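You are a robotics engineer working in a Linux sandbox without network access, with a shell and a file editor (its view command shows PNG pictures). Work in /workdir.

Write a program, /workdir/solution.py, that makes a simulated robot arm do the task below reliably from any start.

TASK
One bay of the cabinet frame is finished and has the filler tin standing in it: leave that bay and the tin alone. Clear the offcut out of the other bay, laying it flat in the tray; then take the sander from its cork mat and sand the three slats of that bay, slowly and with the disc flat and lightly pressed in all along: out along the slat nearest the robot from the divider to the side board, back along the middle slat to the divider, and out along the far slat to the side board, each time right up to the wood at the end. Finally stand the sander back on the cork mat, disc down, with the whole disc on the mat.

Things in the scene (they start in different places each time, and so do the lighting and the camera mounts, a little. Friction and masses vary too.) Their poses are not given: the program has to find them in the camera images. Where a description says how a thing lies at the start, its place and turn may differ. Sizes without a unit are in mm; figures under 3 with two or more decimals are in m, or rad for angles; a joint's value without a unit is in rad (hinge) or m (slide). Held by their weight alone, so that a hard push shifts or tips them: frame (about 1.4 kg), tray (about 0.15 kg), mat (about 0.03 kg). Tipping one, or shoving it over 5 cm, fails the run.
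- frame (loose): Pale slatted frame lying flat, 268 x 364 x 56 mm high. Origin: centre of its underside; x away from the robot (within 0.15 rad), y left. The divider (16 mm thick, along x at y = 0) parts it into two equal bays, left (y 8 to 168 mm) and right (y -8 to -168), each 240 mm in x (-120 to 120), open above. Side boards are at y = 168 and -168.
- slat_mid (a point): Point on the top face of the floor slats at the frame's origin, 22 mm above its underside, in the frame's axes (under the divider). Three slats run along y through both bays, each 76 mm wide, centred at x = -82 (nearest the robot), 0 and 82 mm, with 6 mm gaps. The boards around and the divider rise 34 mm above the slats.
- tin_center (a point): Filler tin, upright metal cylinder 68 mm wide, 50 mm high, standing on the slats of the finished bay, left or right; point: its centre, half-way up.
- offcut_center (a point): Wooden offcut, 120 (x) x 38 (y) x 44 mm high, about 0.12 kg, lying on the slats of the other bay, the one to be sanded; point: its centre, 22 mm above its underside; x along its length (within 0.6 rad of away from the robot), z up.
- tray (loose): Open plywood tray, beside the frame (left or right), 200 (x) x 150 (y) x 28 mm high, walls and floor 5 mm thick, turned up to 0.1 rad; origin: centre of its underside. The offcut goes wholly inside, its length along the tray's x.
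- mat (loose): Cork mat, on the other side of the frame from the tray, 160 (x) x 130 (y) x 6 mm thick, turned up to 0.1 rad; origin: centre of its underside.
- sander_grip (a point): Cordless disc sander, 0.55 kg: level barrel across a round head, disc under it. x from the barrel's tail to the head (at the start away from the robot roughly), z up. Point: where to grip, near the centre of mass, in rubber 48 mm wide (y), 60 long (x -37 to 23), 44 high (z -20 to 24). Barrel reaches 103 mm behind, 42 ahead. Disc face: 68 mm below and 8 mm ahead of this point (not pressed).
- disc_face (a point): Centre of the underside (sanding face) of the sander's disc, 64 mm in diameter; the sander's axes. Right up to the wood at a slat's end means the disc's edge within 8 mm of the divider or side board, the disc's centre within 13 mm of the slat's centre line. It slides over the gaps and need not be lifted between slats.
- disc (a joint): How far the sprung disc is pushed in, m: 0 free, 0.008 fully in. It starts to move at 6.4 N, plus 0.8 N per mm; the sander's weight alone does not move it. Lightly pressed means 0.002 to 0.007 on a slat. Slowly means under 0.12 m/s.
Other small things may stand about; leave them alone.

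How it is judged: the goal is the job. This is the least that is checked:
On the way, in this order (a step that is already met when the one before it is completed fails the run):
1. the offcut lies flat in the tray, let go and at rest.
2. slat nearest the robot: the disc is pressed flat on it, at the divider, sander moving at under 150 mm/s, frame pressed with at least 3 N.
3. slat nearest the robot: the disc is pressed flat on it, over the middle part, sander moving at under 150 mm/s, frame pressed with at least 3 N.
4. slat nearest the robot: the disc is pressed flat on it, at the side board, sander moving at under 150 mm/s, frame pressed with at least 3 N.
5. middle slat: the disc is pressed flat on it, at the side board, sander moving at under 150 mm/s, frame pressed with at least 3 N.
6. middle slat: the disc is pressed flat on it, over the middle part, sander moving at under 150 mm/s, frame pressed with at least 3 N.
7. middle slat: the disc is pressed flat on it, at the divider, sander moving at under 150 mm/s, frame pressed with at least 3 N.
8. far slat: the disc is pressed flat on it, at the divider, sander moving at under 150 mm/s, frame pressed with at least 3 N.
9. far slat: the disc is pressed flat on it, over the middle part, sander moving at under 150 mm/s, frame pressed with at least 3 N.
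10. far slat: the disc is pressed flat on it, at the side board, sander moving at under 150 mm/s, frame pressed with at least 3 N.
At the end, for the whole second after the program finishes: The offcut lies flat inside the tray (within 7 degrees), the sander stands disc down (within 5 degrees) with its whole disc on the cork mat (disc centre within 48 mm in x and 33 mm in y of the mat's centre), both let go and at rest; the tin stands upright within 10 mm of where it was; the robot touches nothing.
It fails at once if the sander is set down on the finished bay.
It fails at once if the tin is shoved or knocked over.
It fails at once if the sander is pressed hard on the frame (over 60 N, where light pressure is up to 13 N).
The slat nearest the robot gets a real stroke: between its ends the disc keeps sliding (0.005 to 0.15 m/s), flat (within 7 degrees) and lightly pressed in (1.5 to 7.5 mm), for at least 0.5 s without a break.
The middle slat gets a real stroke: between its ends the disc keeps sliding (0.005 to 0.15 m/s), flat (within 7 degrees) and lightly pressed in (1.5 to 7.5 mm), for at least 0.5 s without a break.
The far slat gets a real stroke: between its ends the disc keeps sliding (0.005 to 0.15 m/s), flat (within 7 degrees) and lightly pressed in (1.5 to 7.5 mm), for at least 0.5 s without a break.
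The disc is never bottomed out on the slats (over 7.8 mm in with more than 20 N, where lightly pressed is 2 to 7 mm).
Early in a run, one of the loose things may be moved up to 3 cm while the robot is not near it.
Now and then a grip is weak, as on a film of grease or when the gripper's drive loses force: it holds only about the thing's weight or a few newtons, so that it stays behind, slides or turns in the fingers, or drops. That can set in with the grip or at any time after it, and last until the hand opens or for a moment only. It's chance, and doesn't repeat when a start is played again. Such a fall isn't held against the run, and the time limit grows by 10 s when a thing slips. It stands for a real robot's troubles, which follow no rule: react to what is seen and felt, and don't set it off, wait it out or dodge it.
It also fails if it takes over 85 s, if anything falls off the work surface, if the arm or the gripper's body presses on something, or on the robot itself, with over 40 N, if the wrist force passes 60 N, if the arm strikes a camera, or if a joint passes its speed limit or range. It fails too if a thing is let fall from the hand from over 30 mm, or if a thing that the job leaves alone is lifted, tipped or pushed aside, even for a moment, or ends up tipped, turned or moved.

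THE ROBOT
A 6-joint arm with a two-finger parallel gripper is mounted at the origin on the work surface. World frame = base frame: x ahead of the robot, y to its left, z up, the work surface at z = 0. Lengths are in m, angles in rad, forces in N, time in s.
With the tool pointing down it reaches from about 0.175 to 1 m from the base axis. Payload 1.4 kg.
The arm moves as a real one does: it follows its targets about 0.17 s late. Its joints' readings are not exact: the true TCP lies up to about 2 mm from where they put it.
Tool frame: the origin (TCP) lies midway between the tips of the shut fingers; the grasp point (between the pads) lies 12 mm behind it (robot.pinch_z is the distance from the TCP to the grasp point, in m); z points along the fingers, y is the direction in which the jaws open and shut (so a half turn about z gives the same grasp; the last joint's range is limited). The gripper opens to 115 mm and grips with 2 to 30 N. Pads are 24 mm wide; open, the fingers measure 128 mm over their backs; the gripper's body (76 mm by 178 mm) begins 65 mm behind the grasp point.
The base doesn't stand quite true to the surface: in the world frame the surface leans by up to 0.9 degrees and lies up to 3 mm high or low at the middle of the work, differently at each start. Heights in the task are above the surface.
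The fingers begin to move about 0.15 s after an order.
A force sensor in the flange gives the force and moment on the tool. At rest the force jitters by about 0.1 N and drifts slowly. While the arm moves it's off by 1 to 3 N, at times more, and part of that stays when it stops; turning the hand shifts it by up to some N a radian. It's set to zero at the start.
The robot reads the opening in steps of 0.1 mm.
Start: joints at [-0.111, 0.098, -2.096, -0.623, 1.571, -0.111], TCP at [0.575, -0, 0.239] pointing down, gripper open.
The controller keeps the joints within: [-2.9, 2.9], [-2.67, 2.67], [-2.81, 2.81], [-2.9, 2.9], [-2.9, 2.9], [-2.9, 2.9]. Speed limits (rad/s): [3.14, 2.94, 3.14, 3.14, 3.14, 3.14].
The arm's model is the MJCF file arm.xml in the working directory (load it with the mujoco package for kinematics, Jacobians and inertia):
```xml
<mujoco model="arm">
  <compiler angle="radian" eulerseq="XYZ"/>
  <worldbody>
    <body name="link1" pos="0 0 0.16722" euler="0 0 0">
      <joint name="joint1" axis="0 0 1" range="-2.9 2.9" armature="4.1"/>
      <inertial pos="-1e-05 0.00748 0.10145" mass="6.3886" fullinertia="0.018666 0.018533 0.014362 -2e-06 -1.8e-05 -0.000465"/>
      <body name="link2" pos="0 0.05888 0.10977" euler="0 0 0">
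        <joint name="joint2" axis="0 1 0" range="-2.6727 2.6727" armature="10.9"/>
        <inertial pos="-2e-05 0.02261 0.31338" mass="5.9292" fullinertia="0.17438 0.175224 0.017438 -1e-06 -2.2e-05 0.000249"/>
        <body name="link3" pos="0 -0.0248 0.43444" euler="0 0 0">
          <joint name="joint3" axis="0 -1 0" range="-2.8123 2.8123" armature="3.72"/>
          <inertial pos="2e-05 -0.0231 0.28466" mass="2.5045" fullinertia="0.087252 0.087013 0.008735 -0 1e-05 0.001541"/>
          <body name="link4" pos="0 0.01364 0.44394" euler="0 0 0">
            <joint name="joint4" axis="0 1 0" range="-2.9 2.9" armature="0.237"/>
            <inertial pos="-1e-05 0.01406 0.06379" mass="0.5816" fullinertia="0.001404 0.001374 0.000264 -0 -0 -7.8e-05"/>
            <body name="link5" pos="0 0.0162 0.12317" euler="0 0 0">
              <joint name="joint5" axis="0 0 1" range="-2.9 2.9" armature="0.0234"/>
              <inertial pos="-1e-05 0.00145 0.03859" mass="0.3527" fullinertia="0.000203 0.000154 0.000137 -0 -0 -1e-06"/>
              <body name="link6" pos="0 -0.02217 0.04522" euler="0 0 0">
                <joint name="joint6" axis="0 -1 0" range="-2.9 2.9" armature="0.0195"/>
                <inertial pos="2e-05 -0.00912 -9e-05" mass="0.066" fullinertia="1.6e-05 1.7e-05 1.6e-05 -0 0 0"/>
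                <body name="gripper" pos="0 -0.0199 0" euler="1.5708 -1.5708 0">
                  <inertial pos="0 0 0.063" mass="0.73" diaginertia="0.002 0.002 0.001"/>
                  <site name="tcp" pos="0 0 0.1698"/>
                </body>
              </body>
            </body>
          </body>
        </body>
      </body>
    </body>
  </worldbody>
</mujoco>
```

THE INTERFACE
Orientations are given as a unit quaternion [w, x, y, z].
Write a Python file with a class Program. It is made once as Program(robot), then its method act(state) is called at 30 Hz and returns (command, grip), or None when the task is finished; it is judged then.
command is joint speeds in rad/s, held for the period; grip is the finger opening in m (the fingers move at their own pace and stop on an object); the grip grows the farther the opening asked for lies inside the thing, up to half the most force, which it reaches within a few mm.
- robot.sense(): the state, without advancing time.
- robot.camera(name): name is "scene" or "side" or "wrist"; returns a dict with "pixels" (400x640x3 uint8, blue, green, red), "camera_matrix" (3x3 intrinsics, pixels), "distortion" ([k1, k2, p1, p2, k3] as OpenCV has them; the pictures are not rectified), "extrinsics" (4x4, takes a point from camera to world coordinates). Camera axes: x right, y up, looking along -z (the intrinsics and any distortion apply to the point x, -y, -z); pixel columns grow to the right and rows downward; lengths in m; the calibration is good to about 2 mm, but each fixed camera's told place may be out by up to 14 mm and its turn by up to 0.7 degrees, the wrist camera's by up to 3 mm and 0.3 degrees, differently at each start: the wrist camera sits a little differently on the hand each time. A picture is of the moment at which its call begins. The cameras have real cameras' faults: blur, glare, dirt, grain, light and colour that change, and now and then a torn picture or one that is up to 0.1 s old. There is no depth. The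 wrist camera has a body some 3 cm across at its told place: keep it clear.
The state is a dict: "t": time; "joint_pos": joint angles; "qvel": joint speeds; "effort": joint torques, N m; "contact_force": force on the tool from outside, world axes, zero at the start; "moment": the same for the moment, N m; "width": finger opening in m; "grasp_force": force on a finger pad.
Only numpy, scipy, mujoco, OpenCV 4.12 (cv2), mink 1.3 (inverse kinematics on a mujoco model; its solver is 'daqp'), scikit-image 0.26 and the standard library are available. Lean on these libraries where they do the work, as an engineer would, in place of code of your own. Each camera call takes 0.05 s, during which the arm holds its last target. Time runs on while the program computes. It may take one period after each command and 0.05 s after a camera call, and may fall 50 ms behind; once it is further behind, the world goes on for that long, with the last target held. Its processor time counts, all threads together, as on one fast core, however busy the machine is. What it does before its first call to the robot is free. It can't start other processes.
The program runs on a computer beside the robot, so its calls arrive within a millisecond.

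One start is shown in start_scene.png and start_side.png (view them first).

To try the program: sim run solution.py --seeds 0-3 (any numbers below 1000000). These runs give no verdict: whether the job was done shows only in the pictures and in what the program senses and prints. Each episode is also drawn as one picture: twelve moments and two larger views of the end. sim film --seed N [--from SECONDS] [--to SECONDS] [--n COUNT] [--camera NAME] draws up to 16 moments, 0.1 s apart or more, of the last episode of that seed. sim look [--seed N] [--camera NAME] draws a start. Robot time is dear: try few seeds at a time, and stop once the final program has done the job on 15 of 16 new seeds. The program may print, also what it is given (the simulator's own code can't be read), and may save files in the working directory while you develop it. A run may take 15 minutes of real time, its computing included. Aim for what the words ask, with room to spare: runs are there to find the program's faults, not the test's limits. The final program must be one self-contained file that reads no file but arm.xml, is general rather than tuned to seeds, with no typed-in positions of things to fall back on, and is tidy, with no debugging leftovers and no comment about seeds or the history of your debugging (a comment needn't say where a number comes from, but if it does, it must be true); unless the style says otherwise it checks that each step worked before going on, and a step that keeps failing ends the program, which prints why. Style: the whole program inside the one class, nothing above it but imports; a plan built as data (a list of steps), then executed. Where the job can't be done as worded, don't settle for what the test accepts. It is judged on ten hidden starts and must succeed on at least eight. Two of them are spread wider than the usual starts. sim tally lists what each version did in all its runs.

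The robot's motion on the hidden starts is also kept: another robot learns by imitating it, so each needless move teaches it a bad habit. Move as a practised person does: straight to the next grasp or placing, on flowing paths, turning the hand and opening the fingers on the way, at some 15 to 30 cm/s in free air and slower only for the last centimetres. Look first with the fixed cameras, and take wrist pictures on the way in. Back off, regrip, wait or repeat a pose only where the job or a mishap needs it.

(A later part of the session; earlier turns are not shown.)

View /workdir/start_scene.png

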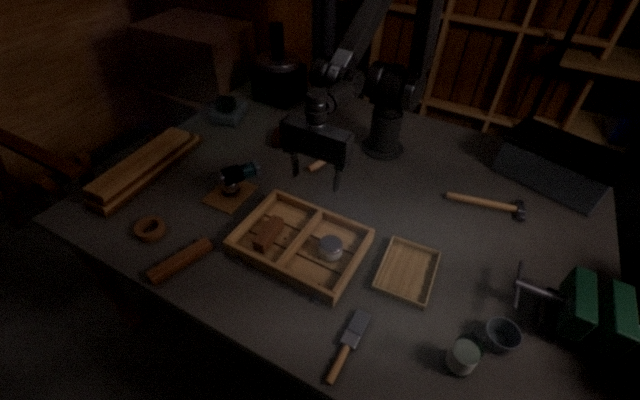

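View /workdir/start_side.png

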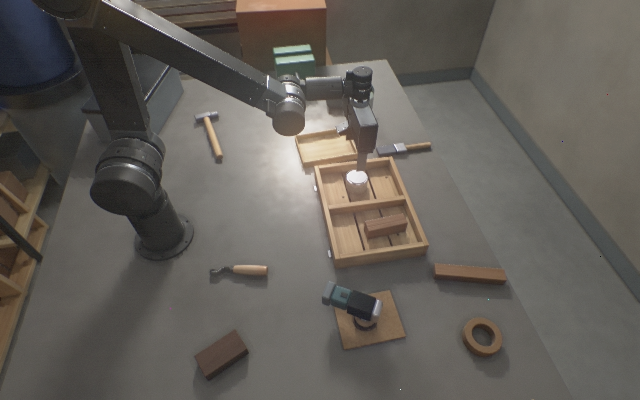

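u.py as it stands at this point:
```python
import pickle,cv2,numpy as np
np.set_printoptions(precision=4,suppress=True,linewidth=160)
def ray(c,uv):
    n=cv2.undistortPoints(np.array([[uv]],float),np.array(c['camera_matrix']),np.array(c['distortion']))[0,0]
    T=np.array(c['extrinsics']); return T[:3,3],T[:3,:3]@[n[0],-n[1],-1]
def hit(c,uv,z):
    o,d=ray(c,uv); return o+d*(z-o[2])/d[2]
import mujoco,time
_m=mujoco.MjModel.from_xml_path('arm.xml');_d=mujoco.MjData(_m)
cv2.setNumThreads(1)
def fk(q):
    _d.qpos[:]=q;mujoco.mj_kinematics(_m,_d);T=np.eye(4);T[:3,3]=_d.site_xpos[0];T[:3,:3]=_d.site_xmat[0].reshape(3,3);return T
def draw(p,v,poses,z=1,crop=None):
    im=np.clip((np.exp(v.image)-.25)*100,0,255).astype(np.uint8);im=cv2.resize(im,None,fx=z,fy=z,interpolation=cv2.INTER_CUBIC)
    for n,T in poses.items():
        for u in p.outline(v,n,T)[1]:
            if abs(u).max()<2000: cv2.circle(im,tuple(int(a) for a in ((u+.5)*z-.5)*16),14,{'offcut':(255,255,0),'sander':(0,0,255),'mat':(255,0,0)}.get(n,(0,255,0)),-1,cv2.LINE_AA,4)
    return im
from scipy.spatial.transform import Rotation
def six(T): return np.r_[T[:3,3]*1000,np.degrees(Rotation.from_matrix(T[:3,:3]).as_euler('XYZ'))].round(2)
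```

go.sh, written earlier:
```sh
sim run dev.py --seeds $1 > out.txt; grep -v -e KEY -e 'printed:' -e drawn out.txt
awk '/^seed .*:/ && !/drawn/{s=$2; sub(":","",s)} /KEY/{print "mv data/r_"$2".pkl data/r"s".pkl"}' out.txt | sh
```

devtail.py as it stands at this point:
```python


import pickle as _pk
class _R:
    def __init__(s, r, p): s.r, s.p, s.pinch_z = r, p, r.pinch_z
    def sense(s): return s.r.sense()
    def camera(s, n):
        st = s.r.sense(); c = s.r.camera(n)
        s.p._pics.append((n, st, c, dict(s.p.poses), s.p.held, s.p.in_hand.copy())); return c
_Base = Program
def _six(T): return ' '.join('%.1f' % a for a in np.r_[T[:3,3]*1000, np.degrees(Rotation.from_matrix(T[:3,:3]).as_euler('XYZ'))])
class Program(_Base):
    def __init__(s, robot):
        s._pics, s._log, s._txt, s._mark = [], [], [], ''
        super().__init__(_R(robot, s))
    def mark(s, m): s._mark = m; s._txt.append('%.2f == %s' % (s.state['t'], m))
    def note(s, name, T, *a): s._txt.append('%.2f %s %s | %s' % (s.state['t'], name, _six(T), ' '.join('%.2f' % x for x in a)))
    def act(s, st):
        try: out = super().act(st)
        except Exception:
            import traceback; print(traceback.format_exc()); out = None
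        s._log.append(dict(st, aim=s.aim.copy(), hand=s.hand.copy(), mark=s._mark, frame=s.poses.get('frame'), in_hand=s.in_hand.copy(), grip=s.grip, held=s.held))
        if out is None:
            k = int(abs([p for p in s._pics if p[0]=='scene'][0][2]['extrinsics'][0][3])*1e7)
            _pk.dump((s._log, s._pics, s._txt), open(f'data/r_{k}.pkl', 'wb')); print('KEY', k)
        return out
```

```bash
cd /workdir; cat > solution.py <<'E'
import itertools
from types import SimpleNamespace

import cv2
import mujoco
import numpy as np
from scipy.spatial.transform import Rotation


class Program:
    """Clears the offcut out of the unfinished bay, sands its three slats and parks the sander.

    Things are found by fitting box models to the edges and colours in the pictures. The slats'
    height and the wood at their ends are found by touch. Poses are 4x4 matrices; the hand's pose
    is that of the grasp point, with z up and x towards the wrist camera. Actions are generators
    that set `aim` and `grip` and yield once per control period.
    """

    class Mishap(Exception):
        """An action did not work; the message says why."""

    DT = 1 / 30
    TRIES = 4
    CARRY_HEIGHT = 0.105   # of a carried thing's underside: well over the tin
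    SLAT_TOP = 0.022
    SLAT_X = (-0.080, 0.0, 0.080)   # the outer strokes keep a little away from the long boards
    SLAT_ENDS = (0.040, 0.136)      # |y| of the disc's centre against the divider and the side board
    DISC = (0.008, 0.0, -0.068)     # the disc's face in the sander's axes
    PRELOAD, SPRING, DEPTH = 6.4, 800.0, 0.0045
    SANDING_SPEED = 0.06
    LEVEL = (0.01, 0.01, 0.003, 0.005, 0.005, 0.1)   # doubt in shift and turn of a thing lying level
    TUMBLED = (0.01, 0.01, 0.005, 0.1, 0.1, 0.1)     # the same for a thing that has fallen askew

    # Shapes: boxes (x0, x1, y0, y1, z0, z1) and level circles (x, radius, z), in mm.
    BOXES = {
        "frame": [(-134, -120, -182, 182, 0, 56), (120, 134, -182, 182, 0, 56),
                  (-134, 134, -182, -168, 0, 56), (-134, 134, 168, 182, 0, 56),
                  (-134, 134, -8, 8, 0, 56), (-134, -44, -182, 182, 0, 22),
                  (-38, 38, -182, 182, 0, 22), (44, 134, -182, 182, 0, 22),
                  (-134, 134, -182, 182, 0, 12)],
        "tray": [(-100, -95, -75, 75, 0, 28), (95, 100, -75, 75, 0, 28),
                 (-100, 100, -75, -70, 0, 28), (-100, 100, 70, 75, 0, 28),
                 (-100, 100, -75, 75, 0, 5)],
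        "mat": [(-80, 80, -65, 65, 0, 6)],
        "offcut": [(-60, 60, -19, 19, -22, 22)],
        "tin": [(-32, 32, -14, 14, -25, 25), (-14, 14, -32, 32, -25, 25), (-24, 24, -24, 24, -25, 25)],
        "sander": [(-37, 23, -23.5, 23.5, -19, 23), (23, 41, -20.5, 20.5, -16, 20),
                   (-82, -37, -20, 20, -13, 19), (-102, -82, -23.5, 23.5, -17, 20)],
    }
    RINGS = {"tin": (0, 34, 25), "sander": (8, 32, -64)}
    # Colours: level patch (x0, x1, y0, y1, z), weights of (wood, red, teal, dark) on it and around it.
    PATCHES = {
        "frame": [((-127, 127, -175, 175, 50), (1, 0, 0, 0), (-1, 0, 0, 0))],
        "tray": [((-92, 92, -67, 67, 20), (1, 0, 0, 0), (-1, 0, 0, 0))],
        "mat": [((-73, 73, -58, 58, 6), (1, 0, 0, 0), (-1, 0, 0, 0))],
        "offcut": [((-54, 54, -13, 13, 18), (0, 1, 0, 0), (0, -1, 0, 0))],
        "tin": [((-20, 20, -20, 20, 25), (-1, 0, 0, 0), (1, 0, 0, 0))],
        "sander": [((-33, 19, -19, 19, 24), (-0.3, 0, -0.3, 0.7), (0, 0, 0, -0.4)),
                   ((-77, -42, -16, 16, 20), (-0.3, 0, 0.7, 0), (0, 0, -0.4, 0))],
    }
    FOOT = {"offcut": 0.022, "sander": 0.068}       # from a thing's origin down to its underside
    GRIP_Z = {"offcut": 0.003, "sander": -0.004}    # from its origin up to the grasp point

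    def __init__(self, robot):
        cv2.setNumThreads(1)
        self.robot = robot
        self.model = mujoco.MjModel.from_xml_path("arm.xml")
        self.data = mujoco.MjData(self.model)
        self.shapes = {name: self.build_shape(name) for name in self.BOXES}
        self.tcp = self.pose((0, 0, -robot.pinch_z)) @ np.diag([1, -1, -1, 1])
        self.state = self.hand = self.aim = self.joint_target = self.grip = None
        self.lifts = []                  # the last second's readings of the upward force
        self.lenses, self.camera_errors = {}, {}
        self.poses, self.sightings = {}, {}
        self.last_look = 0.0
        self.bay = 0                     # sign of y of the bay to sand
        self.held = None                 # what is known of the thing in the fingers
        self.contact = None              # what is known of the disc on the slats
        self.job = self.execute(self.make_plan())

    def act(self, state):
        self.state = state
        self.hand = self.forward(state["joint_pos"])
        self.lifts = self.lifts[-29:] + [state["contact_force"][2]]
        if self.aim is None:
            self.aim, self.joint_target, self.grip = self.hand, np.array(state["joint_pos"]), state["width"]
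        if self.held:
            self.poses[self.held.name] = self.hand @ self.held.pose
        try:
            next(self.job)
        except StopIteration:
            return None
        speeds = (self.inverse(self.aim, self.joint_target) - self.joint_target) / self.DT
        speeds /= max(1, np.abs(speeds).max() / 2.3)
        self.joint_target = self.joint_target + speeds * self.DT
        return speeds, self.grip

    # ------------------------------------------------------------------ the plan

    def make_plan(self):
        """Steps as (title, actions, actions for another try); an action is (method, *arguments)."""
        def regain(name):
            return [(self.let_go,), (self.find_again, name), (self.take, name, True)]

        plan = [
            ("find the things", [(self.survey,)], [(self.survey,)]),
            ("clear the offcut", [(self.take, "offcut"), (self.lay_offcut,)],
             regain("offcut") + [(self.lay_offcut,)]),
            ("fetch the sander", [(self.take, "sander"), (self.land, 0)],
             regain("sander") + [(self.land, 0)]),
        ]
        for slat, which in enumerate(("near", "middle", "far")):
            lead_in = [(self.cross, slat)] if slat else []
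            plan.append((f"sand the {which} slat", lead_in + [(self.stroke, slat)],
                         regain("sander") + [(self.land, slat), (self.stroke, slat)]))
        plan.append(("park the sander", [(self.park,)], regain("sander") + [(self.park,)]))
        return plan

    def execute(self, plan):
        for title, actions, again in plan:
            for attempt in range(self.TRIES):
                try:
                    for action, *arguments in again if attempt else actions:
                        yield from action(*arguments)
                    break
                except self.Mishap as mishap:
                    print(f"{self.state['t']:.1f} s, {title}: {mishap}")
            else:
                print(f"Stopped: could not {title} in {self.TRIES} tries.")
                return
        print("Job done.")

    def require(self, condition, complaint):
        if not condition:
            raise self.Mishap(complaint)

    # ------------------------------------------------------------------ actions

    def survey(self):
        """Find everything, after lining the fixed cameras up with the wrist camera on the frame."""
        self.poses, self.camera_errors = {}, {}
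        scene, side, wrist = views = [self.picture(camera) for camera in ("scene", "side", "wrist")]
        under_hand = self.pose((*self.hand[:2, 3], 0))
        rough = self.search([wrist], "frame", under_hand, (0.2, 0.2), 0.22, 0.005)[1]
        score, frame = self.locate([wrist], "frame", rough, (0.016, 0.016), 0.03, 0.002)
        self.require(score > 0.35, "the frame is not to be seen")
        self.poses["frame"] = frame
        for view in (scene, side):
            seen = self.locate([view], "frame", frame, (0.05, 0.05), 0, 0.003, [0.01] * 6)[1]
            self.camera_errors[view.camera] = frame @ np.linalg.inv(seen)
            self.place_camera(view)

        def bay_contents(sign):
            offcut, tin = frame @ self.pose((0, 0.088 * sign, 0.044)), frame @ self.pose((0, -0.088 * sign, 0.047))
            return {"offcut": self.locate(views, "offcut", offcut, (0.06, 0.044), 0.75, 0.004),
                    "tin": self.locate(views, "tin", tin, (0.088, 0.048), 0, 0.004)}

        def neighbours(sign):
            tray, mat = (self.on_bench(frame[:2, 3] + (-0.04, 0.37 * s), 0) for s in (sign, -sign))
            found = {"tray": self.locate(views, "tray", tray, (0.2, 0.14), 0.15, 0.005),
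                     "mat": self.locate(views, "mat", mat, (0.2, 0.14), 0.1, 0.005)}
            sander = found["mat"][1] @ self.pose((0, 0, 0.074))
            return {**found, "sander": self.locate(views, "sander", sander, (0.055, 0.045), 0.9, 0.005)}

        for layout in (bay_contents, neighbours):
            found = max(layout(1), layout(-1), key=lambda f: sum(score for score, _ in f.values()))
            for name, (score, T) in found.items():
                self.require(score > 0.15, f"the {name} is not to be seen")
                self.poses[name] = T
        self.bay = np.sign(self.relative("frame", self.poses["offcut"])[1, 3])
        yield

    def take(self, name, careful=False):
        """Go to a thing, following it in the wrist pictures, and grip it."""
        grasp, opening = self.choose_grasp(name)
        goal = self.poses[name] @ grasp
        distance = np.linalg.norm(goal[:2, 3] - self.aim[:2, 3])
        over = goal[2, 3] + 0.11
        if distance < 0.03:
            over = min(over, self.aim[2, 3])
        yield from self.travel(lambda: self.poses[name] @ grasp, over - 0.04, over, opening=opening,
                               watch=("frame", "mat", name), speed=0.15 if careful else 0.27)
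        thickness = np.ptp(self.shapes[name].boxes[0], axis=1) @ np.abs(grasp[:3, 1])
        self.grip = thickness - 0.015
        gripping = 0
        for _ in range(40):
            yield
            gripping = gripping + 1 if self.state["grasp_force"] > 10 else 0
            if gripping == 2:
                break
        self.require(abs(self.state["width"] - thickness) < 0.008, f"the fingers missed the {name}")
        self.require(gripping, f"the grip on the {name} is weak")
        in_hand = np.linalg.inv(grasp)   # the jaws centre and square the thing; x and z are as seen
        in_hand[[0, 2], 3] = (np.linalg.inv(self.hand) @ self.poses[name])[[0, 2], 3]
        self.held = SimpleNamespace(name=name, pose=in_hand, width=self.state["width"], look=None, slipped=False)
        self.sightings.pop(name, None)
        self.glance(())

    def lay_offcut(self):
        """Lay the offcut in the middle of the tray and see that it lies there."""
        rest = self.pose((0, 0, 0.005 + self.FOOT["offcut"]) - self.held.pose[:3, 3])
        yield from self.set_down(lambda: self.poses["tray"] @ rest, ("tray",))
        high = self.hand[2, 3] - (self.poses["tray"] @ rest)[2, 3]
        yield from self.release()
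        if high > 0.008:   # it hung askew or low in the fingers
            yield from self.find_again("offcut")
        else:
            self.glance(("offcut",))
        T = self.relative("tray", self.poses["offcut"])
        corners = self.apply(T, list(itertools.product(*self.shapes["offcut"].boxes[0])))
        self.require((np.abs(corners) < (0.098, 0.073, 0.062)).all(), "the offcut does not lie flat in the tray")

    def land(self, slat):
        """Press the disc onto a slat near the start of its stroke, and slide it up to the wood there."""
        start, end = self.stroke_ends(slat)
        spot = np.array([0.94 * self.SLAT_X[slat], start + 0.013 * np.sign(end - start), self.SLAT_TOP])
        unloaded = yield from self.set_down(lambda: self.hand_for_disc("frame", spot), ("frame",))
        self.require(not self.held.slipped, "the sander has shifted in the fingers")
        surface = self.disc_in("frame")[2]
        self.require(abs(surface - self.SLAT_TOP) < 0.007, "the disc did not come down on the slat")
        spot[2] += self.aim[2, 3] - self.hand_for_disc("frame", spot)[2, 3]
        self.contact = SimpleNamespace(spot=spot, surface=surface, unloaded=unloaded, trim=0.0, wall_shift=0.0)
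        for _ in range(9):
            spot[2] += 0.4 * (surface - self.DEPTH - spot[2])
            self.aim = self.hand_for_disc("frame", spot)
            yield
        yield from self.slide_to_wood(slat, start)

    def cross(self, slat):
        """Slide along the wood to the start of the next slat."""
        spot, pace = self.contact.spot, 0.0
        for _ in range(120):
            left = self.SLAT_X[slat] + 0.002 - spot[0]
            pace = min(self.SANDING_SPEED, pace + 0.3 * self.DT, np.sqrt(0.4 * abs(left)))
            spot[0] += min(left, pace * self.DT)
            yield from self.keep_pressed()
            if self.disc_in("frame")[0] > self.SLAT_X[slat] - 0.005:
                return
        raise self.Mishap("the disc is stuck between two slats")

    def stroke(self, slat):
        yield from self.slide_to_wood(slat, self.stroke_ends(slat)[1])

    def park(self):
        """Stand the sander in the middle of the mat, lift the hand off it and see that it stands there."""
        self.contact = None
        yield from self.set_down(lambda: self.hand_for_disc("mat", (0, 0, 0.006)), ("mat",))
        yield from self.release()
        clear = self.pose((0, 0, 0.07)) @ self.aim
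        yield from self.travel(lambda: clear)
        standing = self.poses["sander"].copy()
        standing[2, 3] = self.poses["mat"][2, 3] + 0.006 + self.FOOT["sander"]
        score, self.poses["sander"] = self.locate([self.picture("wrist")], "sander", standing, (0.04, 0.04), 0.3, 0.002)
        self.require(score > 0.5 and (np.abs(self.disc_in("mat")[:2]) < (0.04, 0.025)).all(),
                     "the sander does not stand on the mat")

    def let_go(self):
        """After a mishap, free the hand, first lowering what it still holds."""
        if self.held and not self.contact:
            yield from self.feel_down(np.median(self.lifts[:15]), 0.12, 0.03)
        self.contact = None
        if self.grip < self.state["width"] - 0.002:
            yield from self.release()

    def find_again(self, name):
        """Find a thing that has left the fingers: under them, or else from above with all cameras."""
        last = self.poses[name]
        self.sightings.pop(name, None)
        self.grip = max(self.grip, 0.085)
        resting = self.on_bench(last[:2, 3], self.floor_under(last) + self.FOOT[name], self.yaw(last))
        view = self.picture("wrist")
        score, T = self.locate([view], name, resting, (0.03, 0.02), 0.2, 0.002)
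        if score < 0.7:
            self.grip = 0.115
            above = self.on_bench(last[:2, 3], 0.22)
            yield from self.travel(lambda: above, rise_to=0.2)
            yield from self.wait(0.3)
            views = [self.picture(camera) for camera in ("scene", "side", "wrist")]
            score, T = self.locate_fallen(views, name, self.on_bench(last[:2, 3], 0, self.yaw(last)))
            self.require(score > 0.35, f"the {name} is not to be seen")
        self.poses[name] = T

    # ------------------------------------------------------------------ sanding

    def stroke_ends(self, slat):
        ends = self.bay * np.array(self.SLAT_ENDS)
        return ends[::-1] if slat % 2 else ends

    def disc_in(self, name):
        """Where the disc's face (not pressed) is in a thing's axes."""
        return self.apply(self.relative(name, self.poses["sander"]), self.DISC)

    def hand_for_disc(self, name, spot):
        """The hand's pose that puts the disc flat at a spot in a thing's axes."""
        return self.poses[name] @ self.pose(np.subtract(spot, self.DISC)) @ np.linalg.inv(self.held.pose)

    def slide_to_wood(self, slat, end):
        """Slide along a slat until the drag on the disc rises against the wood, then ease off it."""
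        contact, spot = self.contact, self.contact.spot
        begin = self.disc_in("frame")[1]
        way, wall = np.sign(end - begin), end + contact.wall_shift
        pace, drags = 0.0, []
        while True:
            pace = min(self.SANDING_SPEED, pace + 0.2 * self.DT, 0.011 + 4 * max(0, way * (wall - spot[1])))
            spot[:2] += 0.15 * (self.SLAT_X[slat] - spot[0]), way * pace * self.DT
            yield from self.keep_pressed()
            y = self.disc_in("frame")[1]
            gap = way * (wall - y)
            self.require(gap > -0.01, "no wood was felt at the slat's end")
            self.require(way * (spot[1] - y) < 0.012 + 0.25 * pace, "the disc is stuck on the slat")
            if way * (y - begin) > 0.002:
                drags.append(way * self.poses["frame"][:3, 0] @ self.state["moment"])
                if gap < 0.008 and drags[-1] > np.median(drags) + 0.22:
                    break
        contact.wall_shift = y - end
        for _ in range(3):
            spot[1] += 0.6 * (y - way * 0.003 - spot[1])
            yield from self.keep_pressed()

    def keep_pressed(self):
        """One period of sanding: hold the disc's depth, judged by both the height and the force."""
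        contact = self.contact
        self.check_grip()
        by_height = contact.surface - self.disc_in("frame")[2]
        by_force = (np.mean(self.lifts[-6:]) - contact.unloaded - self.PRELOAD) / self.SPRING
        self.require(not self.held.slipped and by_force > 0.0015, "the sander gives way in the fingers")
        error = 0.5 * (by_height + by_force) - self.DEPTH
        contact.trim = np.clip(contact.trim + 1.5 * error * self.DT, -0.002, 0.002)
        contact.spot[2] = contact.surface - self.DEPTH + contact.trim
        self.aim = self.hand_for_disc("frame", contact.spot)
        yield

    # ------------------------------------------------------------------ handling

    @staticmethod
    def hand_boxes(opening):
        """Fingers, body and wrist camera as boxes in the hand's axes."""
        w = opening / 2
        finger = np.array([(-0.013, 0.013, w, w + 0.007, -0.012, 0.03), (-0.017, 0.017, w, w + 0.013, 0.02, 0.065)])
        other = finger[:, [0, 1, 3, 2, 4, 5]] * (1, 1, -1, -1, 1, 1)
        return np.vstack([finger, other, (-0.03, 0.02, -0.089, 0.089, 0.065, 0.16)]).reshape(-1, 3, 2)

    def clearance(self, hand, opening, name):
        """Least distance from the hand at a pose to the bench and to all things but the named one."""
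        lattice = np.array(list(itertools.product((0, 0.5, 1), (0, 0.5, 1), np.linspace(0, 1, 6))))
        points = np.vstack([box[:, 0] + lattice * np.ptp(box, axis=1) for box in self.hand_boxes(opening)])
        least = self.apply(self.relative("frame", hand), points)[:, 2].min()
        for other in self.poses.keys() - {name}:
            local, boxes = self.apply(self.relative(other, hand), points)[:, None], self.shapes[other].boxes
            least = min(least, np.maximum(boxes[..., 0] - local, local - boxes[..., 1]).max(2).min())
        return least

    def choose_grasp(self, name):
        """The hand's pose in a thing's axes, and an opening, that leave the fingers room."""
        T, turn = self.poses[name], np.eye(4)
        if name == "offcut":   # any long face may be on top, and either end ahead
            turns = Rotation.create_group("D4", axis="X").as_matrix()
            turn[:3, :3] = max(turns, key=lambda R: 10 * T[2, :3] @ R[:, 2] + T[0, :3] @ R[:, 0])
        self.require((T @ turn)[2, 2] > 0.55, f"the {name} has fallen over and cannot be gripped from above")
        thickness = np.ptp(self.shapes[name].boxes[0], axis=1) @ np.abs(turn[:3, 1])
        shifts = (0, 0.015, -0.015, 0.03, -0.03) if name == "offcut" else (0,)
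        options = []
        for x, z, spare in itertools.product(shifts, (0, 0.008, 0.015), (0.034, 0.022, 0.014)):
            grasp = turn @ self.pose((x, 0, self.GRIP_Z[name] + z))
            options.append((self.clearance(T @ grasp, thickness + spare, name), grasp, thickness + spare))
            if options[-1][0] > 0.006:
                break
        room, grasp, opening = max(options, key=lambda option: option[0])
        self.require(room > 0.001, f"there is no room for the fingers beside the {name}")
        return grasp, opening

    def check_grip(self):
        held = self.held
        if self.state["width"] < held.width - 0.011:
            self.held = None
            raise self.Mishap(f"the {held.name} slipped out of the fingers")
        if self.state["grasp_force"] < 8 or abs(self.state["width"] - held.width) > 0.002:
            held.slipped = True

    def set_down(self, goal, watch):
        """Carry the held thing to goal() and lower it until it touches. Returns the force before that."""
        over = self.poses["frame"][2, 3] + self.CARRY_HEIGHT + self.FOOT[self.held.name] - self.held.pose[2, 3]

        def hover():
            return self.pose((0, 0, 0.03 if self.held.slipped else 0.004)) @ goal()

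        yield from self.travel(hover, over, over, watch=watch, end_speed=0.012)
        unloaded = np.median(self.lifts[-15:])
        if self.held.slipped:
            return (yield from self.feel_down(unloaded, 0.06, 0.03))
        return (yield from self.feel_down(unloaded, 0.02, 0.012))

    def feel_down(self, unloaded, distance, speed):
        """Lower the hand until the held thing is borne. Returns the upward force just before that."""
        free = [unloaded] * 4
        for _ in range(int(distance / speed / self.DT)):
            if self.lifts[-1] > np.median(free) + 4:
                return np.median(free)
            free.append(self.lifts[-1])
            self.aim = self.pose((0, 0, -speed * self.DT)) @ self.aim
            yield
            self.check_grip()
        raise self.Mishap(f"nothing was felt under the {self.held.name}")

    def release(self):
        """Take the load off the hand and open the fingers."""
        eased = self.aim.copy()
        eased[2, 3] = self.hand[2, 3] - 0.001
        self.held, self.grip = None, min(0.115, self.state["width"] + 0.03)
        for _ in range(30):
            self.aim = self.blend(self.aim, eased, 0.6)
            yield
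            if self.state["width"] > self.grip - 0.008:
                return
        raise self.Mishap("the fingers do not open")

    # ------------------------------------------------------------------ motion

    def forward(self, q):
        """The hand's pose at the given joint angles."""
        self.data.qpos[:] = q
        mujoco.mj_kinematics(self.model, self.data)
        T = self.pose(self.data.site("tcp").xpos)
        T[:3, :3] = self.data.site("tcp").xmat.reshape(3, 3)
        return T @ np.linalg.inv(self.tcp)

    def inverse(self, T, q):
        """Joint angles near q that give the hand the pose T."""
        J = np.zeros((6, 6))
        for _ in range(3):
            now = self.forward(q)
            mujoco.mj_comPos(self.model, self.data)
            mujoco.mj_jac(self.model, self.data, J[:3], J[3:], now[:3, 3].copy(), self.model.body("gripper").id)
            error = np.r_[T[:3, 3] - now[:3, 3], self.turn_between(now, T)]
            q = q + np.linalg.solve(J.T @ J + 1e-5 * np.eye(6), J.T @ error)
        return np.clip(q, *(0.98 * self.model.jnt_range).T)

    def wait(self, seconds):
        for _ in range(round(seconds / self.DT)):
            yield

    def travel(self, goal, rise_to=0.0, drop_from=0.0, watch=(), opening=None, speed=0.27, end_speed=0.0):
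        """Move in one sweep: up to a height, across, and in along the fingers to goal().

        The watched things are followed in wrist pictures, and the goal follows them."""
        start, end = self.aim, goal()
        share = pace = owed = 0.0
        while share < 1:
            if watch and self.state["t"] > self.last_look + 0.3:
                self.glance(watch)
                owed += 0.05   # the target stood still for the picture: make that up
            dt = self.DT + min(owed, 0.025)
            owed -= dt - self.DT
            end = self.blend(end, goal(), 0.3)
            rise, drop = max(0, rise_to - start[2, 3]), max(0, drop_from - end[2, 3])
            path = self.rounded(np.array([start[:3, 3], start[:3, 3] + (0, 0, rise),
                                          end[:3, 3] + drop * end[:3, 2], end[:3, 3]]))
            along = np.r_[0, np.cumsum(np.linalg.norm(np.diff(path, axis=0), axis=1) + 1e-9)]
            length = along[-1]
            turning = length - 0.6 * (rise + drop)
            left = (1 - share) * length
            pace = min(speed, pace + 0.7 * dt, np.sqrt(end_speed ** 2 + 0.9 * left), max(end_speed, 0.02) + 6 * left,
                       1.2 * turning / (np.linalg.norm(self.turn_between(start, end)) + 1e-9))
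            share = min(1, share + pace * dt / length)
            turned = np.clip((share * length - 0.6 * rise) / turning, 0, 1)
            if opening and turned > 0:
                self.grip = opening
            self.aim = self.blend(start, end, turned ** 2 * (3 - 2 * turned))
            self.aim[:3, 3] = [np.interp(share * length, along, axis) for axis in path.T]
            yield
            if self.held:
                self.check_grip()

    @staticmethod
    def rounded(corners, radius=0.045):
        """Points along a line of three legs with its two corners rounded off."""
        u = np.linspace(0, 1, 12)[:, None]
        path = [corners[:1]]
        for i, most in ((1, (0.6, 0.5)), (2, (0.5, 0.6))):
            legs = corners[[i - 1, i + 1]] - corners[i]
            a, b = corners[i] + legs * np.minimum(most, radius / (np.linalg.norm(legs, axis=1) + 1e-9))[:, None]
            path.append((1 - u) ** 2 * a + 2 * u * (1 - u) * corners[i] + u ** 2 * b)
        return np.vstack(path + [corners[-1:]])

    # ------------------------------------------------------------------ poses

    @staticmethod
    def pose(xyz=(0, 0, 0), yaw=0.0):
        T = np.eye(4)
        T[:2, :2] = [[np.cos(yaw), -np.sin(yaw)], [np.sin(yaw), np.cos(yaw)]]
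        T[:3, 3] = xyz
        return T

    @staticmethod
    def apply(T, points):
        return np.asarray(points) @ T[:3, :3].T + T[:3, 3]

    @staticmethod
    def yaw(T):
        return np.arctan2(T[1, 0], T[0, 0])

    @staticmethod
    def turn_between(A, B):
        return Rotation.from_matrix(B[:3, :3] @ A[:3, :3].T).as_rotvec()

    @staticmethod
    def moved(T, shift, turn):
        """T shifted, and turned about its own origin, both in world axes."""
        M = T.copy()
        M[:3, :3] = Rotation.from_rotvec(turn).as_matrix() @ T[:3, :3]
        M[:3, 3] += shift
        return M

    def blend(self, A, B, share):
        return self.moved(A, share * (B[:3, 3] - A[:3, 3]), share * self.turn_between(A, B))

    def relative(self, name, T):
        """The pose T in a thing's axes."""
        return np.linalg.inv(self.poses[name]) @ T

    def on_bench(self, xy, height, yaw=0.0):
        """A level pose at a height over the bench, whose plane is taken from the frame."""
        frame = self.poses["frame"]
        T = frame @ self.pose(yaw=yaw - self.yaw(frame))
        T[:3, 3] = *xy, frame[2, 3] + height - frame[:2, 2] @ (xy - frame[:2, 3])
        return T

    def floor_under(self, T):
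        """Height over the bench of the slats, the tray's floor or the mat, whichever lies under T."""
        for name, height in (("frame", self.SLAT_TOP), ("tray", 0.005), ("mat", 0.006)):
            if (np.abs(self.relative(name, T)[:2, 3]) < self.shapes[name].boxes.max((0, 2))[:2]).all():
                return height
        return 0.0

    # ------------------------------------------------------------------ finding things

    def glance(self, names):
        """Take a wrist picture; update the named things that show well, and watch the held one."""
        view = self.picture("wrist")
        if self.held and self.held.name == "sander":
            self.watch_sander(view)
        for name in names:
            T, enough = self.poses[name], 0.035 * len(self.shapes[name].points)
            _, uv, normals = self.outline(view, name, T)
            if self.support(normals[self.in_picture(uv)]) < enough:
                continue
            T = self.search([view], name, T, (0.036, 0.036), 0.1, 0.003, 2.0)[1]
            T = self.search([view], name, T, (0.003, 0.003), 0.03, 0.0015)[1]
            T, share, support = self.refine([view], name, T, self.LEVEL if T[2, 2] > 0.999 else self.TUMBLED)
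            if share > 0.35 and support > 0.6 * enough:
                # Believe the middle one of the last three sightings: a picture may be old or torn.
                recent = self.sightings[name] = [T] + self.sightings.get(name, [self.poses[name]])[:2]
                places = np.array([S[:3, 3] for S in recent])
                self.poses[name] = recent[np.linalg.norm(places[:, None] - places, axis=2).sum(1).argmin()]

    def watch_sander(self, view):
        """Note a slip if the front edge of the sander's rubber has moved in the wrist picture."""
        held = self.held
        edge = self.apply(view.hand @ held.pose, self.shapes["sander"].boxes[0, :, 1] * (1, 0, 1))
        strip = cv2.getRectSubPix(view.image[..., 1].copy(), (70, 101), tuple(self.project(view, edge))).mean(1)
        row = (strip[:-4] - strip[4:] - 0.5 * strip[4:]).argmax()   # from the bright nose to the dark rubber
        if held.look is None:
            held.look = row
        held.slipped |= abs(row - held.look) > 5

    def locate(self, views, name, T, reach, turn, step, spread=LEVEL):
        """Search around pose T and refine: (score, pose)."""
        T = self.refine(views, name, self.search(views, name, T, reach, turn, step)[1], spread)[0]
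        return self.match(views, name, T, np.zeros((1, 3)))[0], T

    def locate_fallen(self, views, name, under):
        """(score, pose) of a thing that fell near the pose `under` on the bench, in any attitude."""
        return max((self.locate(views, name, under @ self.pose((0, 0, floor + self.FOOT[name])), (0.12, 0.12), 0.8, 0.004)
                    for floor in (0.003, self.SLAT_TOP, 0.056)), key=lambda found: found[0])

    def search(self, views, name, T, reach, turn, step, cost=0.0):
        """Best (score, pose) on a grid of level shifts and turns about T, at a cost per metre of shift."""
        xs, ys = (step * np.arange(-round(r / step), round(r / step) + 1) for r in reach)
        shifts = np.stack(np.meshgrid(xs, ys, 0), -1).reshape(-1, 3)
        costs = cost * np.linalg.norm(shifts, axis=1)
        turn_step = 1.5 * step / np.abs(self.shapes[name].boxes).max()
        count = round(turn / turn_step)
        best = -np.inf, T
        for angle in turn_step * np.arange(-count, count + 1):
            trial = self.moved(T, 0, (0, 0, angle))
            scores = self.match(views, name, trial, shifts) - costs
            if scores.max() > best[0]:
                best = scores.max(), self.pose(shifts[scores.argmax()]) @ trial
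        return best

    def match(self, views, name, T, shifts):
        """How well a thing fits the pictures' edges and colours at pose T moved by each of the shifts."""
        shape, total = self.shapes[name], np.zeros(len(shifts))
        spots = self.apply(T, shape.spots)
        for view in views:
            points, _, n = self.outline(view, name, T)
            doubled = np.c_[n[:, 0] ** 2 - n[:, 1] ** 2, 2 * n[:, 0] * n[:, 1]] / (0.55 * len(shape.points))
            tint = 0.5 * shape.weights * self.unhidden(view, spots, name)[:, None]
            P = view.P * [[view.scale], [view.scale], [1]]
            offsets = (P[:, :3] @ shifts.T).astype(np.float32)[:, :, None]
            for image, where, weights in ((view.edges, points[::2], 2 * doubled[::2]), (view.colours, spots, tint)):
                if len(where):
                    h = offsets + (P[:, :3] @ where.T + P[:, 3:]).astype(np.float32)[:, None]
                    found = cv2.remap(image, h[0] / h[2], h[1] / h[2], cv2.INTER_NEAREST)
                    total += np.einsum("ij,j", found.reshape(len(shifts), -1), weights.astype(np.float32).ravel())
        return total / len(views)

    def refine(self, views, name, T, spread):
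        """Fit a thing's edges to the pictures', from a pose T that is good to `spread` (shift, turn).

        Returns the pose, the share of its visible edge points that lie on an edge, and their support."""
        delta, prior = np.zeros(6), np.diag(16 / np.square(spread))
        across = np.arange(-7, 7.1, 0.5)
        offsets = across[1:-1]
        for widths in ((3, 2.5, 2, 2), (1.5, 1.2, 1, 1, 1)):
            start, M = delta, self.moved(T, delta[:3], delta[3:])
            samples = [self.edge_profiles(view, name, M, across) for view in views]
            if not any(samples):
                return T, 0.0, 0.0
            slopes, J, normals = (np.vstack(part) for part in zip(*filter(None, samples)))
            strength = slopes ** 3 / (slopes.max(1, keepdims=True) ** 3 + 0.05 ** 3)
            for width in widths:
                pull = strength * np.exp(-0.5 * ((offsets - (J @ (delta - start))[:, None]) / width) ** 2)
                mass = pull.sum(1) + 1e-9
                weight, target = mass / (mass + 0.4), pull @ offsets / mass + J @ start
                delta = np.linalg.solve(J.T * weight @ J + prior, J.T @ (weight * target))
        good = (weight > 0.4) & (np.abs(target - J @ delta) < 0.6)
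        return self.moved(T, delta[:3], delta[3:]), good.mean(), self.support(normals[good])

    def edge_profiles(self, view, name, T, across):
        """Per edge point: the contrast across it, its pixel motion per change of pose, and its normal."""
        points, uv, n = self.outline(view, name, T)
        inside = self.in_picture(uv)
        if not inside.any():
            return None
        points, uv, n = points[inside], uv[inside], n[inside]
        grids = [(uv + slide * n[:, ::-1] * (-1, 1))[:, None] + across[:, None] * n[:, None] for slide in (-2, 0, 2)]
        profile = np.exp(np.mean([cv2.remap(view.image, grid.astype(np.float32), None, cv2.INTER_LINEAR,
                                            borderMode=cv2.BORDER_REPLICATE) for grid in grids], axis=0))
        slopes = np.linalg.norm((profile[:, 2:] - profile[:, :-2]) / profile.mean(1, keepdims=True), axis=2)
        push = ((self.project(view, points + 1e-4 * np.eye(3)[:, None]) - uv) * n).sum(2).T / 1e-4
        return slopes, np.c_[push, np.cross(points - T[:3, 3], push)], n

    @staticmethod
    def support(normals):
        """How many edge points pin a thing down in the direction in which they do so least."""
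        return np.linalg.eigvalsh(normals.T @ normals)[0]

    # ------------------------------------------------------------------ shapes and pictures

    def build_shape(self, name):
        """Sample a thing's edges and coloured patches."""
        boxes = np.array(self.BOXES[name], float).reshape(-1, 3, 2) / 1000
        edged = [] if name == "tin" else boxes   # the tin's boxes only stand for its bulk
        spacing, unit = np.ptp(boxes[:, 0]) / 20, np.eye(3)
        points, tangents = [], []
        for box, axis, i, j in itertools.product(edged, range(3), (0, 1), (0, 1)):
            a, b = (axis + 1) % 3, (axis + 2) % 3
            edge = np.zeros((int(np.ptp(box[axis]) / spacing), 3))
            edge[:, axis] = np.linspace(*box[axis], len(edge) + 2)[1:-1]
            edge[:, a], edge[:, b] = box[a, i], box[b, j]
            for sign in (1, -1):   # no edge shows where another box adjoins
                probe = edge[:, None] + sign * 0.0005 * (unit[a] * (2 * i - 1) - unit[b] * (2 * j - 1))
                edge = edge[~((probe >= boxes[..., 0]) & (probe <= boxes[..., 1])).all(2).any(1)]
            points += list(edge)
            tangents += [unit[axis]] * len(edge)
        if name in self.RINGS:
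            x, radius, z = np.array(self.RINGS[name]) / 1000
            for angle in np.arange(0, 2 * np.pi, np.pi / 14):
                points.append([x + radius * np.cos(angle), radius * np.sin(angle), z])
                tangents.append([-np.sin(angle), np.cos(angle), 0])
        spots, weights = [], []
        rim = np.array([p for p in itertools.product(np.linspace(-1, 1, 6), repeat=2) if max(np.abs(p)) == 1])
        for (x0, x1, y0, y1, z), inner, outer in self.PATCHES[name]:
            for margin, weight in ((0, inner), (24, outer)):
                xy = rim * ((x1 - x0) / 2 + margin, (y1 - y0) / 2 + margin) + ((x0 + x1) / 2, (y0 + y1) / 2)
                spots += [(x, y, z) for x, y in xy]
                weights += [weight] * len(rim)
        return SimpleNamespace(boxes=boxes, points=np.array(points), tangents=np.array(tangents),
                               spots=np.array(spots) / 1000, weights=np.array(weights) / len(rim))

    def picture(self, camera):
        """A rectified picture in log brightness, with its feature maps and its projection."""
        state, shot = self.robot.sense(), self.robot.camera(camera)
        self.last_look = state["t"]
        K = np.array(shot["camera_matrix"], float)
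        if camera not in self.lenses:
            self.lenses[camera] = cv2.initUndistortRectifyMap(
                K, np.array(shot["distortion"], float), None, K, shot["pixels"].shape[1::-1], cv2.CV_16SC2)
        pixels = cv2.remap(shot["pixels"], *self.lenses[camera], cv2.INTER_LINEAR, borderMode=cv2.BORDER_REPLICATE)
        pixels = cv2.GaussianBlur(pixels.astype(np.float32), (0, 0), 0.7)
        image = cv2.log(pixels / (float(np.median(pixels[100::8, 100:540:8])) + 12) + 0.25)
        scale = 0.5 if camera == "wrist" else 1.0
        edges, colours = self.feature_maps(cv2.pyrDown(image) if scale < 1 else image)
        view = SimpleNamespace(camera=camera, image=image, edges=edges, colours=colours, scale=scale, K=K,
                               told=np.array(shot["extrinsics"]) @ np.diag([1, -1, -1, 1]),
                               hand=self.forward(state["joint_pos"]),
                               hand_boxes=self.hand_boxes(state["width"]) + (-0.002, 0.002))
        self.place_camera(view)
        return view

    def place_camera(self, view):
        T = self.camera_errors.get(view.camera, np.eye(4)) @ view.told
        view.eye, view.P = T[:3, 3], view.K @ np.linalg.inv(T)[:3]

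    @staticmethod
    def feature_maps(image):
        """Maps of edge direction (as a doubled angle) and of colour (wood, red, teal, dark)."""
        gx, gy = (cv2.Sobel(image, cv2.CV_32F, *order, scale=1 / 8) for order in ((1, 0), (0, 1)))
        xx, yy, xy = (cv2.transform(product, np.full((1, 3), 1 / 3)) for product in (gx * gx, gy * gy, gx * gy))
        energy = xx + yy
        energy += 0.04 ** 2 + 4 * float(np.median(energy[::5, ::5]))
        edges = cv2.GaussianBlur(cv2.merge([(xx - yy) / energy, 2 * xy / energy]), (0, 0), 0.8)
        b, g, r = cv2.split(cv2.blur(image, (3, 3)))
        warm, red = r - b, r - g
        sample = np.s_[len(g) // 4::4, ::4]
        bench = warm[sample] <= np.percentile(warm[sample], 40)   # the grey bench sets the white balance
        warm -= np.median(warm[sample][bench])
        red -= np.median(red[sample][bench])
        colours = cv2.merge([np.clip(warm / 0.2 - 0.3, 0, 1), np.clip((red - 0.3 * np.abs(warm)) / 0.08, 0, 2.5),
                             np.clip(-red / 0.15 - 0.2, 0, 1), np.clip(-g / 0.3, 0, 1)])
        return edges, colours

    @staticmethod
    def project(view, points):
        h = points @ view.P[:, :3].T + view.P[:, 3]
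        return h[..., :2] / np.maximum(h[..., 2:], 1e-3)

    @staticmethod
    def in_picture(uv):
        return ((uv > 5) & (uv < (634, 394))).all(1)

    def unhidden(self, view, points, name, T=None):
        """Which points of a thing (at pose T) neither the hand nor any known thing hides."""
        solids = [(view.hand, view.hand_boxes)]
        solids += [(P, self.shapes[other].boxes) for other, P in {**self.poses, name: T}.items() if P is not None]
        clear = np.ones(len(points), bool)
        for P, boxes in solids:
            start = ((points - P[:3, 3]) @ P[:3, :3]).T
            ray = ((view.eye - points) @ P[:3, :3]).T + 1e-9
            a, b = (boxes[:, :, :1] + 0.0003 - start) / ray, (boxes[:, :, 1:] - 0.0003 - start) / ray
            enter, leave = np.minimum(a, b).max(1), np.maximum(a, b).min(1)
            clear &= ~((enter < leave) & (leave > 0) & (enter < 1)).any(0)
        return clear

    def outline(self, view, name, T):
        """The visible edge points of a thing at pose T: in the world, in pixels, and their normals."""
        shape = self.shapes[name]
        points = self.apply(T, shape.points)
        seen = self.unhidden(view, points, name, T)
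        uv = self.project(view, points[seen])
        along = self.project(view, points[seen] + 0.001 * shape.tangents[seen] @ T[:3, :3].T) - uv
        along /= np.linalg.norm(along, axis=1, keepdims=True) + 1e-9
        return points[seen], uv, along[:, ::-1] * (-1, 1)
E
cat > devtail.py <<'E'


import pickle as _pk
class _R:
    def __init__(s, r, p): s.r, s.p, s.pinch_z = r, p, r.pinch_z
    def sense(s): return s.r.sense()
    def camera(s, n):
        st = s.r.sense(); c = s.r.camera(n)
        s.p._pics.append((n, st, c, dict(s.p.poses), dict(s.p.camera_errors), s.p.held and (s.p.held.name, s.p.held.pose))); return c
_Base = Program
def _six(T): return ' '.join('%.1f' % a for a in np.r_[T[:3,3]*1000, np.degrees(Rotation.from_matrix(T[:3,:3]).as_euler('xyz'))])
class Program(_Base):
    def __init__(s, robot):
        s._pics, s._log, s._txt, s._mark, s._t0 = [], [], [], '', 0
        for n in 'survey take lay_offcut land cross stroke park let_go find_again feel_down release'.split():
            def w(*a, f=getattr(s, n), n=n):
                s._mark = n + (str(a[0])[:3] if a and n!='feel_down' else ''); s._t0 = s.state['t']; s._txt.append('%.2f == %s' % (s.state['t'], s._mark)); return f(*a)
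            setattr(s, n, w)
        super().__init__(_R(robot, s))
    def refine(s, v, name, *a):
        r = super().refine(v, name, *a); s._txt.append('%.2f %s %s | %.2f %.1f' % (s.state['t'], name, _six(r[0]), r[1], r[2])); return r
    def locate(s, *a):
        r = super().locate(*a); s._txt[-1] += ' score %.2f' % r[0]; return r
    def inject(s, out): return out
    def act(s, st):
        try: out = super().act(st)
        except Exception:
            import traceback; print(traceback.format_exc()); out = None
        s._log.append(dict(st, aim=s.aim.copy(), hand=s.hand.copy(), mark=s._mark, frame=s.poses.get('frame'), poses=dict(s.poses), in_hand=s.held.pose if s.held else np.eye(4), grip=s.grip, held=s.held and dict(vars(s.held)), contact=s.contact and dict(vars(s.contact))))
        if out is None:
            k = int(abs([p for p in s._pics if p[0]=='scene'][0][2]['extrinsics'][0][3])*1e7)
            _pk.dump((s._log, s._pics, s._txt), open(f'data/r_{k}.pkl', 'wb')); print('KEY', k)
            return None
        return s.inject(out)
E
cat > sm.py <<'E'
from u import *
import sys
for s in sys.argv[1:]:
    log,pics,txt=pickle.load(open(f'data/r{s}.pkl','rb'))
    disc=lambda l:(np.linalg.inv(l['frame'])@l['hand']@l['in_hand']@[.008,0,-.068,1])[:3]*1000
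    out=[];import itertools
    for m,g in itertools.groupby([l for l in log if l['contact']],key=lambda l:l['mark']):
        g=list(g)
        if m.startswith('cross') or len(g)<8: continue
        c=g[-1]['contact'];D=np.array([disc(l) for l in g])
        if not m.startswith('stroke'): out.append('surf %.1f unl %.1f w%+.1f'%(c['surface']*1e3-22,c['unloaded'],c['wall_shift']*1e3));continue
        h=c['surface']*1e3-D[:,2];f=(np.convolve([l['contact_force'][2] for l in g],np.ones(6)/6,'valid')-c['unloaded']-6.4)/.8
        M=np.abs([l['moment'][0] for l in g]);Fy=np.abs([l['contact_force'][1] for l in g])
        out.append('h%.1f-%.1f f%.1f-%.1f x%.0f..%.0f w%+.1f Fy%.1f/%.1f'%(h.min(),h.max(),f.min(),f.max(),D[:,0].min(),D[:,0].max(),c['wall_shift']*1e3,np.median(Fy),Fy.max()))
    sl=[(round(b['t'],1),b['held']['name']) for a,b in zip(log,log[1:]) if b['held'] and b['held']['slipped'] and not(a['held'] and a['held']['slipped'])]
    print(s,' | '.join(out),sl,txt[-1].split('|')[-1])
E
cat solution.py devtail.py > dev.py; sh go.sh 0-5; python3 sm.py 0 1 2 3 4 5
```

```text
seed 0: ran (28.96 s, 3.36 s of it while the program computed)
  peaks (forces smoothed over 0.04 s; joint_speed as a share of its limit): {'wrist_N': 57.91, 'joint_speed': 0.37}
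    13.9 s, fetch the sander: the sander has shifted in the fingers
    19.3 s, fetch the sander: the sander has shifted in the fingers
    23.6 s, fetch the sander: the fingers missed the sander
    27.7 s, fetch the sander: the fingers missed the sander
    Stopped: could not fetch the sander in 4 tries.
seed 1: ran (37.23 s, 3.62 s of it while the program computed)
  peaks (forces smoothed over 0.04 s; joint_speed as a share of its limit): {'wrist_N': 9.74, 'joint_speed': 0.3}
    15.4 s, fetch the sander: no wood was felt at the slat's end
    22.1 s, fetch the sander: the sander has shifted in the fingers
    29.1 s, fetch the sander: the sander has shifted in the fingers
    35.9 s, fetch the sander: the sander has shifted in the fingers
    Stopped: could not fetch the sander in 4 tries.
seed 2: ran (39.88 s, 3.42 s of it while the program computed)
  peaks (forces smoothed over 0.04 s; joint_speed as a share of its limit): {'wrist_N': 11.75, 'joint_speed': 0.29}
    15.8 s, fetch the sander: no wood was felt at the slat's end
    22.3 s, fetch the sander: the sander has shifted in the fingers
    30.5 s, fetch the sander: no wood was felt at the slat's end
    38.6 s, fetch the sander: no wood was felt at the slat's end
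    Stopped: could not fetch the sander in 4 tries.
seed 3: ran (42.39 s, 3.36 s of it while the program computed)
  peaks (forces smoothed over 0.04 s; joint_speed as a share of its limit): {'wrist_N': 9.15, 'joint_speed': 0.33}
    16.0 s, fetch the sander: no wood was felt at the slat's end
    24.4 s, fetch the sander: no wood was felt at the slat's end
    32.8 s, fetch the sander: no wood was felt at the slat's end
    41.1 s, fetch the sander: no wood was felt at the slat's end
    Stopped: could not fetch the sander in 4 tries.
seed 4: ran (40.22 s, 3.42 s of it while the program computed)
  peaks (forces smoothed over 0.04 s; joint_speed as a share of its limit): {'wrist_N': 9.26, 'joint_speed': 0.34}
    14.6 s, fetch the sander: the sander has shifted in the fingers
    22.6 s, fetch the sander: no wood was felt at the slat's end
    30.6 s, fetch the sander: no wood was felt at the slat's end
    38.9 s, fetch the sander: no wood was felt at the slat's end
    Stopped: could not fetch the sander in 4 tries.
seed 5: ran (40.29 s, 3.27 s of it while the program computed)
  peaks (forces smoothed over 0.04 s; joint_speed as a share of its limit): {'wrist_N': 8.65, 'joint_speed': 0.32}
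    14.5 s, fetch the sander: no wood was felt at the slat's end
    22.5 s, fetch the sander: no wood was felt at the slat's end
    30.7 s, fetch the sander: no wood was felt at the slat's end
    39.0 s, fetch the sander: no wood was felt at the slat's end
    Stopped: could not fetch the sander in 4 tries.
6 run
0  [(11.6, 'sander'), (19.3, 'sander')]  0.32 7.9
1 surf -3.0 unl -3.8 w+0.0 [(20.1, 'sander'), (27.3, 'sander'), (33.8, 'sander')] 34.54 == feel_down
2 surf 1.0 unl -5.0 w+0.0 [(21.1, 'sander')] 35.95 == feel_down
3 surf -1.2 unl -5.0 w+0.0 [] 38.23 == feel_down
4 surf -0.1 unl -5.2 w+0.0 [(12.7, 'sander')] 36.22 == feel_down
5 surf -0.2 unl -5.4 w+0.0 [] 36.29 == feel_down
```

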